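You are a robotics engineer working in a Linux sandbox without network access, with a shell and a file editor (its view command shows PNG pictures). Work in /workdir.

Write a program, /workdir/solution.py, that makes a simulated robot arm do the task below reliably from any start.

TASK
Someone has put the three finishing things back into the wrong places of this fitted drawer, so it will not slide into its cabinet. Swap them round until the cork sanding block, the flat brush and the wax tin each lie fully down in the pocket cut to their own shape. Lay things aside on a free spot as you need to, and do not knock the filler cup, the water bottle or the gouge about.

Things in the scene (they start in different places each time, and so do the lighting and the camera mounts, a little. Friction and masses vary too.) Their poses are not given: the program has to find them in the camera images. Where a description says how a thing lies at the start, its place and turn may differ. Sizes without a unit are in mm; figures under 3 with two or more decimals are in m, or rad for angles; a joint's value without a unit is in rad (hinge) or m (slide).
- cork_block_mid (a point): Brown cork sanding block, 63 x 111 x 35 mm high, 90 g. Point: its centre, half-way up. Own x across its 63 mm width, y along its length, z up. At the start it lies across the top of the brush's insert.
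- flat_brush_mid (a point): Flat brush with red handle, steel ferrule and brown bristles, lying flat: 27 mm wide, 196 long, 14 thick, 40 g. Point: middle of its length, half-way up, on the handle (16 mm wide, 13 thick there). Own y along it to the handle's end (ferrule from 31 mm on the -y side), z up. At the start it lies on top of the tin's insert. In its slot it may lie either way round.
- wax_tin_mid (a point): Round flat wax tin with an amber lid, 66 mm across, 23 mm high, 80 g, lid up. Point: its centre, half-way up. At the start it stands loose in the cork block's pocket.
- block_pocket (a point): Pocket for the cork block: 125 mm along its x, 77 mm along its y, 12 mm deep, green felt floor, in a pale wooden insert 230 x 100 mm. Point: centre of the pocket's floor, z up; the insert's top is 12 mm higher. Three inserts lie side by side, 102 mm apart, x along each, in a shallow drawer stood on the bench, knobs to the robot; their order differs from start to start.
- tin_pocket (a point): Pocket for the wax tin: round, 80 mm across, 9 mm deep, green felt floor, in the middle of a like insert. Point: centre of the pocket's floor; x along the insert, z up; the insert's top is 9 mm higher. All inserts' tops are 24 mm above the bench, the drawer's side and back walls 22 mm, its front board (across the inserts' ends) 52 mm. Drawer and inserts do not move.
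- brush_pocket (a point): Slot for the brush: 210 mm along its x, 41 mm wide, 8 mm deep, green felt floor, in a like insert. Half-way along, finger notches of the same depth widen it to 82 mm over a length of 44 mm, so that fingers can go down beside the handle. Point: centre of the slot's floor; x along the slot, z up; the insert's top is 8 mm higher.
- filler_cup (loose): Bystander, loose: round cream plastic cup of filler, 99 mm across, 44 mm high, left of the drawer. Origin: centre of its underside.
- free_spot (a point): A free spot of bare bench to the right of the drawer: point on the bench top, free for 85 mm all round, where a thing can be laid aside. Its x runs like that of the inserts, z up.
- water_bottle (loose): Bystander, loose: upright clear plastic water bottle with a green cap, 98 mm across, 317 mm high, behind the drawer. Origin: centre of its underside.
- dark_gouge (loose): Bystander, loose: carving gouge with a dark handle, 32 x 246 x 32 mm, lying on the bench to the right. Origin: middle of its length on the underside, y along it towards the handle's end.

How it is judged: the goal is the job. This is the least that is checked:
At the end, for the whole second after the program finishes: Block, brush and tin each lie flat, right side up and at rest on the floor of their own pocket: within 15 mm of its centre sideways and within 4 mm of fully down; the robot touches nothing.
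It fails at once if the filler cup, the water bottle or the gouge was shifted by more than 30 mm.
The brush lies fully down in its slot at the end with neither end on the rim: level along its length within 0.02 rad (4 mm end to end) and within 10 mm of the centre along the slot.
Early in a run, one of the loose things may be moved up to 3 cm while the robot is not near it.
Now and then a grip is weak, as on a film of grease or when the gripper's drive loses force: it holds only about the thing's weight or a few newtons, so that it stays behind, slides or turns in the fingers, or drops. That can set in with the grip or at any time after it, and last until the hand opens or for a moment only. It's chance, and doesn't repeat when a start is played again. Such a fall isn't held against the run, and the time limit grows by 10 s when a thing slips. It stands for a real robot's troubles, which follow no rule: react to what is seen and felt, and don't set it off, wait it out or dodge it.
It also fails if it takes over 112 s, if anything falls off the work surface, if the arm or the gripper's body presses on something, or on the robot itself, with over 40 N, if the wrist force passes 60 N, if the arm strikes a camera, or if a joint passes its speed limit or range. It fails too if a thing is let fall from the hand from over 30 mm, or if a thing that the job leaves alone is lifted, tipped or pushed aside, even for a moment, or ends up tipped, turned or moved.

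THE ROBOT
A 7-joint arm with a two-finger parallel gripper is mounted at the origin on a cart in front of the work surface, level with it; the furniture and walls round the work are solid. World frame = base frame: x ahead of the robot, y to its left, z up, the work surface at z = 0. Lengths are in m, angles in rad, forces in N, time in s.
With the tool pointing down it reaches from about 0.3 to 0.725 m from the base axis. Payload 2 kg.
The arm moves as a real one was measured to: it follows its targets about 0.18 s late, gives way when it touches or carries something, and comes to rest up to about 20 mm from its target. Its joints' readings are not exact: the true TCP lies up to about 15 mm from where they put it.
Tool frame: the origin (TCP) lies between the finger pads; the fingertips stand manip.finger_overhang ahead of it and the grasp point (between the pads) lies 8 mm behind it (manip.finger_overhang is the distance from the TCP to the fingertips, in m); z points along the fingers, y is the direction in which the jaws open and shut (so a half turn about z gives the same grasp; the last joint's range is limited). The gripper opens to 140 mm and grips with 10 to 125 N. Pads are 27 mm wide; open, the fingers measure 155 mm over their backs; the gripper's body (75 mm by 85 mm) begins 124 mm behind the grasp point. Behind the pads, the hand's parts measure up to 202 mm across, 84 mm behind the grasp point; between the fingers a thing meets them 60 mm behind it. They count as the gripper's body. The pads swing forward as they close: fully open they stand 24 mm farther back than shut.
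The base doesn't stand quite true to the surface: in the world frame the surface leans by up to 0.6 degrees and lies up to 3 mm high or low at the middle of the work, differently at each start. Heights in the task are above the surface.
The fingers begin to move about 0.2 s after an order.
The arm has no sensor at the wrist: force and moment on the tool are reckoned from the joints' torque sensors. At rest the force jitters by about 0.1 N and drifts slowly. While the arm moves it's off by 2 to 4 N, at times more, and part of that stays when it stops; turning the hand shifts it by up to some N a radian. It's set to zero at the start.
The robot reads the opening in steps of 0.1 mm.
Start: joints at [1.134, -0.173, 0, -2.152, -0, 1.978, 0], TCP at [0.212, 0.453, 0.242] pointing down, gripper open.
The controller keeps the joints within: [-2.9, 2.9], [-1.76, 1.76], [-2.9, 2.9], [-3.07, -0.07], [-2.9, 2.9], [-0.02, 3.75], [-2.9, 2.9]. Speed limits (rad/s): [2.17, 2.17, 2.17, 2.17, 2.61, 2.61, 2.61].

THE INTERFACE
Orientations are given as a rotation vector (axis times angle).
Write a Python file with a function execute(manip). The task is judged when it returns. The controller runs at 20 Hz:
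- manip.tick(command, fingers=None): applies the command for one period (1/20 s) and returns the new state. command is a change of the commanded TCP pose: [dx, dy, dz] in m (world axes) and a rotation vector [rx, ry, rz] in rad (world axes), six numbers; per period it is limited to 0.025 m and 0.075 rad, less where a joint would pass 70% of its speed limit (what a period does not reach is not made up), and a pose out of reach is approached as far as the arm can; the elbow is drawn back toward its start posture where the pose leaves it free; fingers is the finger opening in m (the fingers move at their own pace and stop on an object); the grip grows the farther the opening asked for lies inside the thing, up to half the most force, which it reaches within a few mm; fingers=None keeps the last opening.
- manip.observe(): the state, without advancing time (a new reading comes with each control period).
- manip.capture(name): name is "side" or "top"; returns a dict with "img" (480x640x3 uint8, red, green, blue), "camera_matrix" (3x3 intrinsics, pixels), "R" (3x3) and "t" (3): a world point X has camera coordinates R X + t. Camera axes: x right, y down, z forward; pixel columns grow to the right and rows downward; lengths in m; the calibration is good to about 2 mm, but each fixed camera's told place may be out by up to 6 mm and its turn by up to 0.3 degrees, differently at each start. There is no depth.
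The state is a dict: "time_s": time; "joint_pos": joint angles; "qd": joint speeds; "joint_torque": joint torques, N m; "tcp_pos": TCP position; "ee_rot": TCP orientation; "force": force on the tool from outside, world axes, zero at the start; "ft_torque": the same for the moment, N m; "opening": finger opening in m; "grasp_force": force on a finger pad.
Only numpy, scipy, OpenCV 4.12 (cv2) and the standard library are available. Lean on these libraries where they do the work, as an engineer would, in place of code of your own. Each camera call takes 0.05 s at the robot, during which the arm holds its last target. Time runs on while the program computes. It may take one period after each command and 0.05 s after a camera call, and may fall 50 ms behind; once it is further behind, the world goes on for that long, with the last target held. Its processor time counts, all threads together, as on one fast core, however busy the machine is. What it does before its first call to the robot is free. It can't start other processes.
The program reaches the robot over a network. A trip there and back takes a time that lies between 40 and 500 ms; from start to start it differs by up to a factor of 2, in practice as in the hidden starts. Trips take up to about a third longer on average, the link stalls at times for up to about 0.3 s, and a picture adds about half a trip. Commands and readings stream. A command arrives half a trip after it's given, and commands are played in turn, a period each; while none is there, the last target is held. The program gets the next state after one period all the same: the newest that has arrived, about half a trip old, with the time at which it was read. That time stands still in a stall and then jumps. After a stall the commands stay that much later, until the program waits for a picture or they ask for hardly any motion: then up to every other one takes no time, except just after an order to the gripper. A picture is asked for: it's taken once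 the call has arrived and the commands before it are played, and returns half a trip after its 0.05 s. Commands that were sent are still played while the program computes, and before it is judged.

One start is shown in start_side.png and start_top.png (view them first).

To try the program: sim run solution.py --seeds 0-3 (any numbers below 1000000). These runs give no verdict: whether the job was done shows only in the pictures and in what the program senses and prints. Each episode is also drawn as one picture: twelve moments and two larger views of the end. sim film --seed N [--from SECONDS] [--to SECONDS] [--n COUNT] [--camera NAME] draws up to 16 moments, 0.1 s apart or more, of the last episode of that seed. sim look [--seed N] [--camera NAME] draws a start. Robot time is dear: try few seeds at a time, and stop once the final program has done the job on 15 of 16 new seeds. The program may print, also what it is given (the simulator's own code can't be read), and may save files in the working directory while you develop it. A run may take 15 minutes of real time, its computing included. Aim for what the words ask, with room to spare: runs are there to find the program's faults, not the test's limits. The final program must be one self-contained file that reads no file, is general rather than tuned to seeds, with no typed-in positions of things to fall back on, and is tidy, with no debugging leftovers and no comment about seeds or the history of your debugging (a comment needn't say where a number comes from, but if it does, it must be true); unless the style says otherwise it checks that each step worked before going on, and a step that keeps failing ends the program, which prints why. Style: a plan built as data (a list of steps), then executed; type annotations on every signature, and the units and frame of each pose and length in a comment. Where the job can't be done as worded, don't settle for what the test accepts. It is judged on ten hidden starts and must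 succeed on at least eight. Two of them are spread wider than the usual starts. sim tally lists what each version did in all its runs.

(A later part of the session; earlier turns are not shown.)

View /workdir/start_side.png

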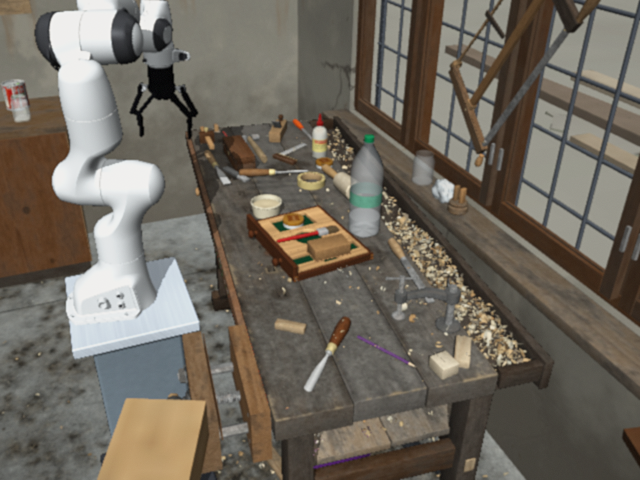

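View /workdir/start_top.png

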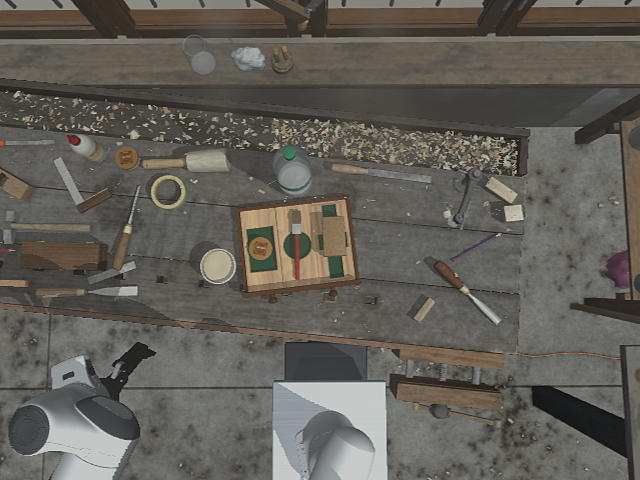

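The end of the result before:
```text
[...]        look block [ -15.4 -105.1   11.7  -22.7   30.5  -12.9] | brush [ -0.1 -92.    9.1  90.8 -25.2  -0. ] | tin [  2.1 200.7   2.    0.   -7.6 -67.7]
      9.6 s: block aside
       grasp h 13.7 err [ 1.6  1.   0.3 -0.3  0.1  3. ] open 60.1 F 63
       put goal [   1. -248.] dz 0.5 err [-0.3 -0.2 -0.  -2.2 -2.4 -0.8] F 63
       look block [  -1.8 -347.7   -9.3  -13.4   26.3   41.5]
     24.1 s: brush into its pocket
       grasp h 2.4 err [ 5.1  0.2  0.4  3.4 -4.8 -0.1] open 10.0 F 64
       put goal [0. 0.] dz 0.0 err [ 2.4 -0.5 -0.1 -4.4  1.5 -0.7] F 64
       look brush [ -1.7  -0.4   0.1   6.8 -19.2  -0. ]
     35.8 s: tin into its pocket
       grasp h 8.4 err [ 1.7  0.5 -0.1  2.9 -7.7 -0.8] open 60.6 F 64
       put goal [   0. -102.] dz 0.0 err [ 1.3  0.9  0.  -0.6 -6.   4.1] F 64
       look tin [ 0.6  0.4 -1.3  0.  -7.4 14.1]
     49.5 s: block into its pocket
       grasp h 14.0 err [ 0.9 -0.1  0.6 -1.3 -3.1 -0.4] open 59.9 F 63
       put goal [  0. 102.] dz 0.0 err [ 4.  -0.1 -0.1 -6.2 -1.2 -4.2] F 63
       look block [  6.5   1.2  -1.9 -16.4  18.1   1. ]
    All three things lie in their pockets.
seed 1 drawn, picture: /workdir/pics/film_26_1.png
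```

View /workdir/pics/film_25_0.png

```bash
cd /workdir; cat > dev/lg.py <<'E'
import pickle,sys,numpy as np
np.set_printoptions(suppress=True,linewidth=220,precision=1,floatmode='fixed')
L,S=pickle.load(open(f'dev/r{sys.argv[1]}.pkl','rb'));a,b=map(float,sys.argv[2:4]);k=int(sys.argv[4]) if len(sys.argv)>4 else 2
for t,g,p,tr,F,o,gf,q in [l for l in L if a<=l[0]<=b][::k]: print(f'{t:.2f}',g[:3]*1e3,'e',(p-g)*1e3,'trim',tr*1e3,F,f'{o*1e3:.1f} {gf:.0f}')
E
python3 dev/lg.py 0 48.5 59
```

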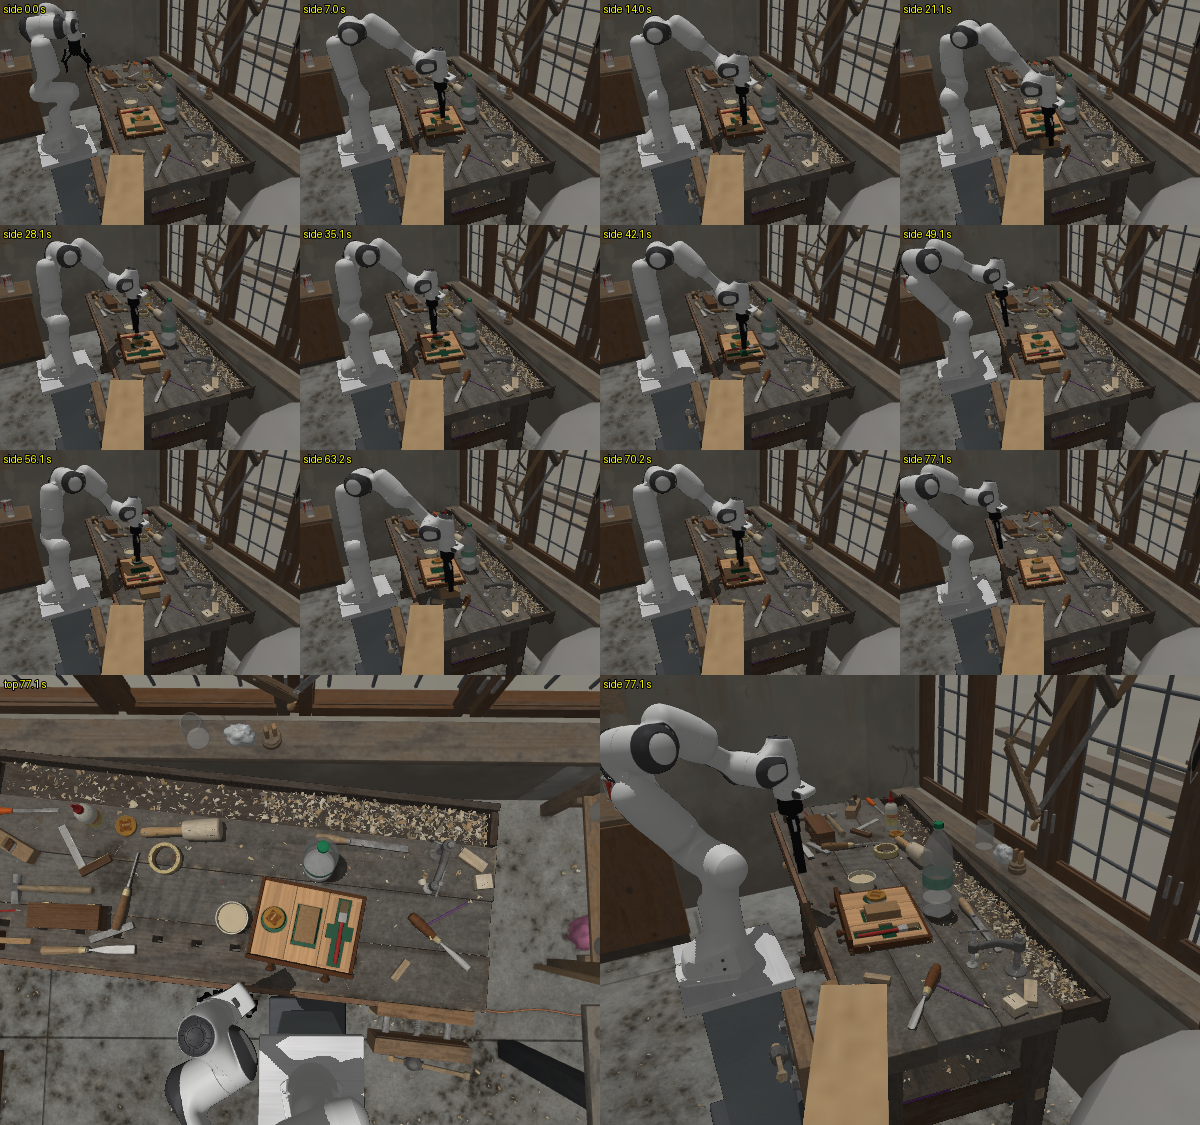

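```text
48.53 [-241.6  149.6  139.2] e [ 10.1  -0.8   4.1  23.6 -25.5 -16.4] trim [  7.7  -2.2   6.4  10.6 -14.8  -2.5] [ 5.3 -5.7 -0.1] 28.0 0
48.63 [-233.6  144.7  135.9] e [  2.1   4.1   7.4  23.4 -25.4 -16.2] trim [  7.7  -2.2   6.4  10.6 -14.8  -2.5] [ 5.3 -5.6 -0.4] 28.0 0
48.73 [-221.1  137.0  130.9] e [ -9.6  11.2  12.7  19.3 -23.5 -13.4] trim [  7.7  -2.2   6.4  10.6 -14.8  -2.5] [ 5.3 -4.7  0.1] 38.0 0
48.83 [-204.9  127.2  124.4] e [-23.4  18.0  19.2   8.8 -19.2  -9.9] trim [  7.7  -2.2   6.4  10.6 -14.8  -2.5] [ 4.7 -4.1  0.9] 62.8 0
48.93 [-185.9  115.5  116.7] e [-36.1  22.8  25.3   2.4 -16.1 -10.7] trim [  7.7  -2.2   6.4  10.6 -14.8  -2.5] [ 4.7 -4.3  0.4] 87.7 0
49.03 [-164.7  102.6  108.1] e [-45.4  27.9  29.9   1.0 -17.2  -7.6] trim [  7.7  -2.2   6.4  10.6 -14.8  -2.5] [ 4.6 -4.0  1.0] 90.0 0
49.12 [-142.2   88.9   99.0] e [-52.8  32.4  33.1   0.2 -18.9  -4.5] trim [  7.7  -2.2   6.4  10.6 -14.8  -2.5] [ 3.5 -4.8  1.6] 90.0 0
49.23 [-119.1   74.8   89.7] e [-55.0  32.4  32.5  -1.4 -20.6  -1.4] trim [  7.7  -2.2   6.4  10.6 -14.8  -2.5] [ 3.5 -3.6  0.6] 90.0 0
49.33 [-96.2  60.8  80.4] e [-59.3  33.0  32.4  -2.6 -20.5   0.2] trim [  7.7  -2.2   6.4  10.6 -14.8  -2.5] [ 5.1 -5.0  0.8] 90.0 0
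49.43 [-74.3  47.4  71.6] e [-58.0  31.0  31.2  -3.7 -19.7   2.2] trim [  7.7  -2.2   6.4  10.6 -14.8  -2.5] [ 4.2 -5.6 -0.1] 90.0 0
49.53 [-54.1  35.0  63.4] e [-56.2  29.9  30.7  -4.5 -18.8   4.4] trim [  7.7  -2.2   6.4  10.6 -14.8  -2.5] [ 4.1 -5.6 -0.8] 90.0 0
49.63 [-36.4  24.2  56.3] e [-52.0  27.9  29.4  -5.4 -17.3   6.1] trim [  7.7  -2.2   6.4  10.6 -14.8  -2.5] [ 5.2 -6.1 -1.4] 90.0 0
49.73 [-22.0  15.4  50.5] e [-47.4  25.6  27.5  -6.2 -15.2   7.3] trim [  7.7  -2.2   6.4  10.6 -14.8  -2.5] [ 4.9 -5.5  0.1] 90.0 0
49.83 [-11.6   9.1  46.3] e [-37.3  19.9  22.9  -7.1 -12.2   7.7] trim [  7.7  -2.2   6.4  10.6 -14.8  -2.5] [ 5.3 -6.0  0.3] 90.0 0
49.93 [-6.1  5.7 44.0] e [-26.7  13.5  17.7  -7.2  -9.6   6.2] trim [  7.7  -2.2   6.4  10.6 -14.8  -2.5] [ 5.5 -7.6  0.0] 90.0 0
50.03 [-5.3  5.2 43.7] e [-14.7   6.1  11.9  -7.0  -6.9   3.6] trim [  7.7  -2.2   6.4  10.6 -14.8  -2.5] [ 6.0 -5.9  0.2] 90.0 0
50.13 [-5.3  5.2 43.7] e [-6.1  1.1  7.3 -6.6 -4.1  0.9] trim [  7.7  -2.2   6.4  10.6 -14.8  -2.5] [ 6.6 -6.3 -0.6] 90.0 0
50.23 [-5.3  5.2 43.7] e [-2.0 -0.5  4.8 -6.1 -1.7 -0.8] trim [  7.7  -2.2   6.4  10.6 -14.8  -2.5] [ 5.6 -5.7 -0.4] 90.0 0
50.33 [-5.3  5.2 42.3] e [-0.5 -0.4  5.7 -5.6 -1.4 -1.3] trim [  8.0  -2.1   5.9  11.8 -14.5  -2.3] [ 5.5 -5.8 -0.2] 90.0 0
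50.43 [-5.3  5.2 39.4] e [ 0.1 -0.2  8.9 -5.4 -2.2 -1.1] trim [  8.0  -2.1   5.9  13.0 -14.1  -2.1] [ 5.1 -5.3 -0.3] 90.0 0
50.53 [-5.3  5.2 36.5] e [ 0.1 -0.2 11.8 -4.4 -2.2 -1.1] trim [  8.0  -2.0   5.9  14.0 -13.7  -1.8] [ 5.2 -5.2 -0.5] 90.0 0
50.63 [-5.3  5.2 33.6] e [ 0.2 -0.2 13.9 -3.3 -2.0 -1.3] trim [  8.0  -2.0   5.9  14.9 -13.2  -1.6] [ 5.2 -5.4 -0.0] 90.0 0
50.73 [-5.3  5.2 30.6] e [ 0.5 -0.3 14.9 -2.1 -2.0 -1.6] trim [  8.0  -1.9   5.9  15.5 -12.8  -1.3] [ 5.3 -5.6 -0.1] 90.0 0
50.73 [-5.3  5.2 27.7] e [ 0.5 -0.3 17.8 -2.1 -2.0 -1.6] trim [  7.9  -1.9   5.9  15.9 -12.4  -1.0] [ 5.3 -5.6 -0.1] 90.0 0
50.93 [-5.3  5.2 24.8] e [ 0.9 -0.5 14.8 -0.1 -0.7 -2.9] trim [  7.7  -1.8   5.9  16.2 -12.1  -0.6] [ 5.1 -5.4 -0.7] 90.0 0
51.03 [-5.3  5.2 21.9] e [ 0.8 -0.8 15.3  0.2  0.5 -3.5] trim [  7.6  -1.7   5.9  16.2 -12.0   0.0] [ 4.9 -5.8 -0.2] 90.0 0
51.13 [-5.3  5.2 20.5] e [ 1.1 -0.9 15.0  0.7  0.5 -3.8] trim [  7.4  -1.5   5.9  16.1 -12.1   0.8] [ 4.6 -6.0 -0.5] 90.0 0
51.23 [-5.3  5.2 20.5] e [ 1.5 -1.2 13.0  1.1  0.1 -4.1] trim [  7.1  -1.3   5.9  15.9 -12.2   1.5] [ 4.6 -5.6 -0.3] 90.0 0
51.33 [-5.3  5.2 20.5] e [ 2.0 -1.4 10.6  1.5 -0.1 -4.4] trim [  6.8  -1.1   4.9  15.7 -12.2   2.4] [ 5.0 -5.4 -0.7] 90.0 0
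51.43 [-5.3  5.2 20.5] e [ 2.1 -1.5  8.1  1.9  0.4 -4.8] trim [  6.4  -0.8   2.9  15.4 -12.2   3.3] [ 4.7 -5.3 -0.9] 90.0 0
51.53 [-5.3  5.2 20.5] e [ 2.0 -1.5  6.7  2.2  1.2 -5.1] trim [  6.0  -0.5   1.3  15.0 -12.3   4.3] [ 4.9 -4.9 -0.8] 90.0 0
51.63 [-5.3  5.2 20.5] e [ 2.1 -1.4  6.1  2.5  1.0 -5.1] trim [  5.6  -0.2   0.0  14.5 -12.6   5.3] [ 5.1 -4.8 -0.4] 90.0 0
51.73 [-5.3  5.2 20.5] e [ 2.4 -1.1  5.4  2.9  0.2 -4.9] trim [  5.2   0.1  -1.2  14.0 -12.8   6.3] [ 5.2 -5.2 -0.6] 90.0 0
51.83 [-5.3  5.2 20.5] e [ 2.5 -0.9  4.1  3.3 -0.3 -4.8] trim [  4.7   0.3  -2.2  13.4 -12.8   7.3] [ 5.3 -5.5 -0.5] 90.0 0
51.93 [-5.3  5.2 20.5] e [ 2.4 -0.8  2.6  3.6 -0.5 -4.8] trim [  4.1   0.5  -3.0  12.7 -12.7   8.3] [ 5.0 -5.7 -1.0] 90.0 0
52.03 [-5.3  5.2 20.5] e [ 2.0 -0.8  1.0  3.9 -0.6 -4.8] trim [  3.7   0.6  -3.4  11.9 -12.6   9.3] [ 4.8 -5.8 -1.1] 90.0 0
52.13 [-5.3  5.2 20.5] e [ 1.6 -0.8 -0.3  4.1 -0.6 -4.8] trim [  3.5   0.7  -3.5  11.5 -12.5   9.7] [ 4.5 -6.0 -1.3] 90.0 0
52.23 [-5.3  5.2 20.5] e [ 1.1 -0.8 -1.2  4.2 -0.5 -4.7] trim [  3.5   0.7  -3.5  11.5 -12.5   9.7] [ 4.6 -5.9 -1.8] 90.0 0
52.33 [-5.3  5.2 20.5] e [ 0.7 -0.9 -1.9  4.3 -0.5 -4.6] trim [  3.5   0.7  -3.5  11.5 -12.5   9.7] [ 4.7 -6.0 -1.9] 90.0 0
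52.43 [-5.3  5.2 20.5] e [ 0.4 -0.9 -2.2  4.3 -0.5 -4.6] trim [  3.5   0.7  -3.5  11.5 -12.5   9.7] [ 4.4 -6.1 -2.0] 90.0 0
52.53 [-5.3  5.2 20.5] e [ 0.4 -0.9 -2.2  4.3 -0.5 -4.5] trim [  3.5   0.7  -3.5  11.5 -12.5   9.7] [ 4.5 -6.2 -2.2] 71.8 0
52.63 [-5.3  5.2 20.5] e [ 1.3  1.4 -0.4  4.1 -3.9 -0.1] trim [  3.5   0.7  -3.5  11.5 -12.5   9.7] [ 5.6 -6.4 -2.3] 60.4 65
52.73 [-5.3  5.2 20.5] e [ 1.4  0.8 -0.6  3.0 -3.7 -0.2] trim [  3.5   0.7  -3.5  11.5 -12.5   9.7] [ 5.3 -6.1  0.1] 60.4 65
52.83 [-5.3  5.2 23.8] e [ 1.4  0.9 -4.0  3.0 -3.7 -0.2] trim [  3.5   0.7   3.0  11.5 -12.5   9.7] [ 5.4 -6.3 -0.3] 60.4 65
52.93 [-5.3  5.2 31.5] e [  1.4   0.9 -11.6   3.0  -3.7  -0.1] trim [  3.5   0.7   3.0  11.5 -12.5   9.7] [ 5.3 -6.2 -0.2] 60.4 65
53.03 [-5.3  5.2 40.0] e [  1.4   0.9 -20.1   3.0  -3.7  -0.1] trim [  3.5   0.7   3.0  11.5 -12.5   9.7] [ 5.6 -6.3 -1.7] 60.4 65
53.13 [-5.3  5.2 45.9] e [  1.5   0.9 -25.9   2.8  -4.1   0.1] trim [  3.5   0.7   3.0  11.5 -12.5   9.7] [ 5.5 -6.5 -3.4] 60.4 65
53.23 [-5.3  5.2 46.8] e [  2.8   1.0 -24.8   2.4  -8.0   1.2] trim [  3.5   0.7   3.0  11.5 -12.5   9.7] [ 5.8 -6.3 -3.8] 60.4 65
53.33 [-5.3  5.2 46.8] e [  4.6   1.4 -19.8   2.0 -13.3   3.1] trim [  3.5   0.7   3.0  11.5 -12.5   9.7] [ 5.9 -6.0 -3.2] 60.4 65
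53.42 [-5.3  5.2 46.8] e [  5.6   1.8 -13.3   1.8 -15.9   4.3] trim [  3.5   0.7   3.0  11.5 -12.5   9.7] [ 4.9 -5.4 -2.1] 60.4 65
53.53 [-5.1  9.4 46.8] e [  6.2  -2.0  -6.9   1.8 -19.9   5.9] trim [  3.5   0.7   3.0  11.5 -12.5   9.7] [ 5.1 -5.8 -1.0] 60.4 65
53.63 [-4.5 20.4 46.8] e [  5.9 -12.7  -4.0   1.9 -21.8   6.7] trim [  3.5   0.7   3.0  11.5 -12.5   9.7] [ 4.8 -5.5 -1.4] 60.4 65
53.73 [-3.6 35.8 46.8] e [  5.0 -28.1  -3.5   2.2 -22.0   6.8] trim [  3.5   0.7   3.0  11.5 -12.5   9.7] [ 4.9 -6.2 -2.4] 60.4 65
53.83 [-2.7 53.6 46.8] e [  3.6 -44.4  -3.5   5.2 -21.7   6.8] trim [  3.5   0.7   3.0  11.5 -12.5   9.7] [ 4.4 -6.9 -2.0] 60.4 65
53.93 [-1.7 71.4 46.8] e [  1.7 -57.1  -3.2  13.4 -22.2   7.2] trim [  3.5   0.7   3.0  11.5 -12.5   9.7] [ 4.6 -7.4 -1.7] 60.4 65
54.02 [-0.8 86.9 46.8] e [  0.1 -63.4  -1.8  16.8 -23.5   8.3] trim [  3.5   0.7   3.0  11.5 -12.5   9.7] [ 4.3 -7.0 -1.5] 60.4 65
54.12 [-0.2 97.8 46.8] e [ -0.8 -59.3   0.3  18.1 -25.3  10.1] trim [  3.5   0.7   3.0  11.5 -12.5   9.7] [ 5.5 -6.8  0.2] 60.4 65
54.23 [  0.0 102.0  46.8] e [ -1.1 -43.2   1.9  19.1 -26.3  12.5] trim [  3.5   0.7   3.0  11.5 -12.5   9.7] [ 4.7 -6.0  0.2] 60.4 65
54.33 [  0.0 102.0  46.8] e [ -1.1 -26.0   2.3  19.8 -26.0  14.6] trim [  3.5   0.7   3.0  11.5 -12.5   9.7] [ 3.3 -4.1 -0.3] 60.4 65
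54.43 [  0.0 102.0  46.8] e [ -1.0  -9.3   1.8  20.3 -24.6  16.7] trim [  3.5   0.7   3.0  11.5 -12.5   9.7] [ 5.5 -2.6  0.7] 60.4 65
54.53 [  0.0 102.0  46.8] e [ -0.4  -0.4   0.8  20.6 -23.2  17.7] trim [  3.6   1.2   2.9   9.5 -10.1   8.0] [ 4.8 -2.9 -0.4] 60.4 65
54.63 [  0.0 102.0  46.8] e [  0.5   2.2  -0.2  20.2 -22.1  17.9] trim [ 3.6  1.1  2.7  5.3 -5.4  4.4] [ 4.7 -4.1 -0.4] 60.4 65
54.73 [  0.0 102.0  46.8] e [  1.0   2.4  -0.7  20.0 -21.5  17.8] trim [ 3.5  0.6  2.8  1.2 -1.0  0.8] [ 4.5 -4.5 -0.6] 60.4 65
54.83 [  0.0 102.0  46.8] e [  0.7   2.3  -0.8  18.4 -19.5  17.1] trim [ 3.3  0.2  3.0 -2.8  3.3 -2.8] [ 4.5 -4.6 -0.5] 60.4 65
54.92 [  0.0 102.0  46.8] e [  0.3   2.2  -0.4  15.0 -15.9  15.7] trim [ 3.2 -0.3  3.1 -6.3  7.0 -6.2] [ 4.1 -3.9 -0.6] 60.4 65
55.03 [  0.0 102.0  46.8] e [  0.1   2.1   0.0  10.4 -11.0  13.8] trim [ 3.1 -0.7  3.2 -9.1 10.0 -9.3] [ 4.2 -4.1 -0.8] 60.4 65
55.13 [  0.0 102.0  46.8] e [-0.1  2.1  0.3  6.0 -6.3 11.9] trim [  3.1  -1.2   3.1 -11.0  12.0 -12.0] [ 4.2 -4.7 -1.0] 60.4 65
55.23 [  0.0 102.0  46.8] e [-0.3  2.0  0.5  1.7 -1.7 10.1] trim [  3.1  -1.6   3.1 -12.0  13.0 -14.3] [ 4.2 -4.2 -1.2] 60.4 65
55.33 [  0.0 102.0  46.8] e [-0.3  1.9  0.5 -1.8  2.1  8.2] trim [  3.2  -2.0   3.0 -12.1  13.2 -16.2] [ 4.3 -4.1 -1.0] 60.4 65
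55.43 [  0.0 102.0  46.8] e [-0.3  1.7  0.4 -4.3  4.7  5.9] trim [  3.3  -2.4   2.9 -11.6  12.6 -17.8] [ 4.4 -4.0 -1.4] 60.4 65
55.53 [  0.0 102.0  45.3] e [-0.2  1.4  1.8 -5.9  6.3  3.7] trim [  3.3  -2.7   2.8 -10.7  11.5 -18.8] [ 4.5 -4.2 -1.1] 60.4 65
55.63 [  0.0 102.0  42.3] e [-0.0  1.1  4.6 -6.6  6.9  1.8] trim [  3.4  -3.0   2.8  -9.4  10.2 -19.5] [ 4.5 -4.3 -1.2] 60.4 65
55.73 [  0.0 102.0  39.3] e [ 0.1  0.7  7.3 -6.6  6.8  0.1] trim [  3.4  -3.2   2.8  -8.1   8.8 -19.8] [ 4.4 -4.5 -1.2] 60.4 65
55.83 [  0.0 102.0  36.3] e [ 0.0  0.2  9.8 -6.2  7.1 -1.7] trim [  3.3  -3.3   2.8  -6.8   7.5 -19.7] [ 4.4 -4.2 -1.2] 60.4 65
55.93 [  0.0 102.0  33.3] e [-0.6 -0.5 11.4 -5.4  9.1 -4.1] trim [  3.4  -3.3   2.8  -5.5   5.9 -19.3] [ 4.2 -4.6 -1.3] 60.4 65
56.03 [  0.0 102.0  30.3] e [-1.6 -1.3 12.0 -4.5 12.7 -7.0] trim [  3.5  -3.2   2.8  -4.5   3.9 -18.3] [ 4.7 -4.7 -1.0] 60.4 65
56.13 [  0.0 102.0  27.3] e [ -2.9  -2.1  12.3  -3.5  17.2 -10.0] trim [  3.9  -2.9   2.8  -3.6   1.1 -16.7] [ 4.4 -5.2 -1.9] 60.4 65
56.23 [  0.0 102.0  24.3] e [ -4.3  -3.0  12.5  -2.8  21.8 -12.8] trim [  4.6  -2.4   2.8  -3.0  -2.6 -14.6] [ 4.0 -5.6 -2.5] 60.4 65
56.33 [  0.0 102.0  21.3] e [ -4.4  -3.2  12.9  -2.3  23.1 -13.7] trim [  5.5  -1.8   2.8  -2.4  -7.1 -11.9] [ 4.0 -5.6 -2.2] 60.4 65
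56.43 [  0.0 102.0  18.3] e [ -3.5  -2.7  13.3  -2.0  21.4 -13.0] trim [  6.3  -1.1   2.8  -2.0 -11.7  -9.2] [ 4.5 -5.6 -2.0] 60.4 65
56.52 [  0.0 102.0  15.3] e [ -2.2  -2.1  13.7  -1.7  18.6 -11.6] trim [  7.0  -0.6   2.8  -1.6 -15.9  -6.6] [ 5.0 -5.8 -1.5] 60.4 65
56.63 [  0.0 102.0  12.3] e [-0.6 -1.2 13.4 -1.7 14.2 -9.2] trim [  7.3  -0.2   2.8  -1.2 -19.4  -4.4] [ 4.4 -5.2 -1.0] 60.4 65
56.73 [  0.0 102.0  10.8] e [ 0.9 -0.5 12.5 -1.6  9.6 -6.9] trim [  7.4  -0.0   2.8  -0.9 -22.1  -2.7] [ 3.7 -5.7  2.9] 60.4 65
56.83 [  0.0 102.0  10.8] e [ 3.0  0.4 12.3 -1.7  2.7 -3.8] trim [  7.1   0.0   2.8  -0.6 -23.6  -1.4] [ 2.5 -5.8  5.2] 60.4 65
56.93 [  0.0 102.0  14.0] e [ 4.3  0.9  9.1 -1.6 -2.4 -1.6] trim [  7.1   0.0   2.8  -0.6 -23.6  -1.4] [ 2.1 -6.0  7.3] 60.4 65
57.03 [  0.0 102.0  20.0] e [ 5.3  1.3  3.1 -1.4 -5.8 -0.4] trim [  7.1   0.0   2.8  -0.6 -23.6  -1.4] [ 1.4 -5.9  9.1] 60.4 65
57.13 [  0.0 102.0  23.2] e [ 5.7  1.4 -0.1 -1.3 -7.5  0.2] trim [  7.1   0.0   2.8  -0.6 -23.6  -1.4] [ 1.7 -5.8  8.6] 60.4 65
57.23 [  0.0 102.0  23.2] e [ 5.8  1.5 -0.0 -1.3 -7.7  0.2] trim [  7.1   0.0   2.8  -0.6 -23.6  -1.4] [ 2.4 -5.8  6.4] 60.4 65
57.33 [  0.0 102.0  23.2] e [ 5.8  1.5  0.1 -1.2 -7.9  0.1] trim [  7.1   0.0   2.8  -0.6 -23.6  -1.4] [ 2.8 -5.8  3.1] 60.4 65
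57.43 [  0.0 102.0  23.2] e [ 5.8  1.5  0.1 -1.1 -7.9  0.0] trim [  7.1   0.0   2.8  -0.6 -23.6  -1.4] [ 3.0 -5.5  2.7] 60.4 65
57.53 [  0.0 102.0  23.2] e [ 5.8  1.5  0.0 -1.0 -7.9 -0.1] trim [  7.1   0.0   2.8  -0.6 -23.6  -1.4] [ 3.5 -5.4  0.4] 66.4 0
57.63 [  0.0 102.0  23.2] e [ 5.5  1.7 -0.0 -0.5 -7.7 -0.3] trim [  7.1   0.0   2.8  -0.6 -23.6  -1.4] [ 3.4 -5.5  0.5] 77.9 0
57.73 [  0.0 102.0  24.1] e [ 5.5  1.9 -1.0 -0.0 -7.7 -0.3] trim [  7.1   0.0   2.8  -0.6 -23.6  -1.4] [ 3.5 -5.5  0.5] 78.0 0
57.83 [  0.0 102.0  30.9] e [ 5.4  1.9 -7.7  0.2 -7.8 -0.4] trim [  7.1   0.0   2.8  -0.6 -23.6  -1.4] [ 3.6 -5.5  0.8] 78.0 0
57.93 [  0.0 102.0  41.9] e [  5.4   1.9 -18.8   0.2  -7.8  -0.6] trim [  7.1   0.0   2.8  -0.6 -23.6  -1.4] [ 3.7 -5.6  0.6] 78.0 0
58.03 [  0.0 102.0  54.9] e [  5.5   1.8 -31.7   0.1  -7.9  -0.7] trim [  7.1   0.0   2.8  -0.6 -23.6  -1.4] [ 3.8 -5.3  0.4] 78.0 0
58.13 [  0.0 102.0  67.2] e [  6.2   2.1 -42.8   0.2 -10.2   0.2] trim [  7.1   0.0   2.8  -0.6 -23.6  -1.4] [ 3.4 -5.5 -0.0] 78.0 0
58.23 [  0.0 102.0  76.4] e [  8.5   3.1 -46.8   0.2 -18.1   3.4] trim [  7.1   0.0   2.8  -0.6 -23.6  -1.4] [ 3.9 -6.1 -0.3] 78.0 0
58.33 [  0.0 102.0  80.0] e [  9.6   3.5 -40.8   0.4 -22.3   4.4] trim [  7.1   0.0   2.8  -0.6 -23.6  -1.4] [ 3.6 -5.2  0.1] 78.0 0
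58.43 [ -3.8 102.8  80.9] e [ 14.2   2.9 -28.6   0.6 -24.9   4.3] trim [  7.1   0.0   2.8  -0.6 -23.6  -1.4] [ 5.3 -5.6  0.0] 78.0 0
58.53 [-14.5 105.0  83.6] e [ 25.6   0.9 -18.0   0.9 -28.4   4.6] trim [  7.1   0.0   2.8  -0.6 -23.6  -1.4] [ 5.1 -4.7  0.9] 78.0 0
58.63 [-30.9 108.3  87.6] e [ 42.2  -2.4 -12.4   1.2 -32.3   5.5] trim [  7.1   0.0   2.8  -0.6 -23.6  -1.4] [ 4.7 -4.8  0.6] 78.0 0
58.73 [-51.7 112.6  92.7] e [ 61.9  -6.3 -13.0   2.7 -32.9   5.3] trim [  7.1   0.0   2.8  -0.6 -23.6  -1.4] [ 5.1 -4.8  0.2] 78.0 0
58.83 [-75.8 117.6  98.6] e [ 81.7 -10.0 -17.5   5.5 -30.5   3.9] trim [  7.1   0.0   2.8  -0.6 -23.6  -1.4] [ 6.0 -4.1 -0.7] 78.0 0
58.93 [-102.0  123.0  105.0] e [ 97.6 -12.9 -23.3   5.9 -26.0   1.6] trim [  7.1   0.0   2.8  -0.6 -23.6  -1.4] [ 5.3 -4.5 -1.3] 78.0 0
```

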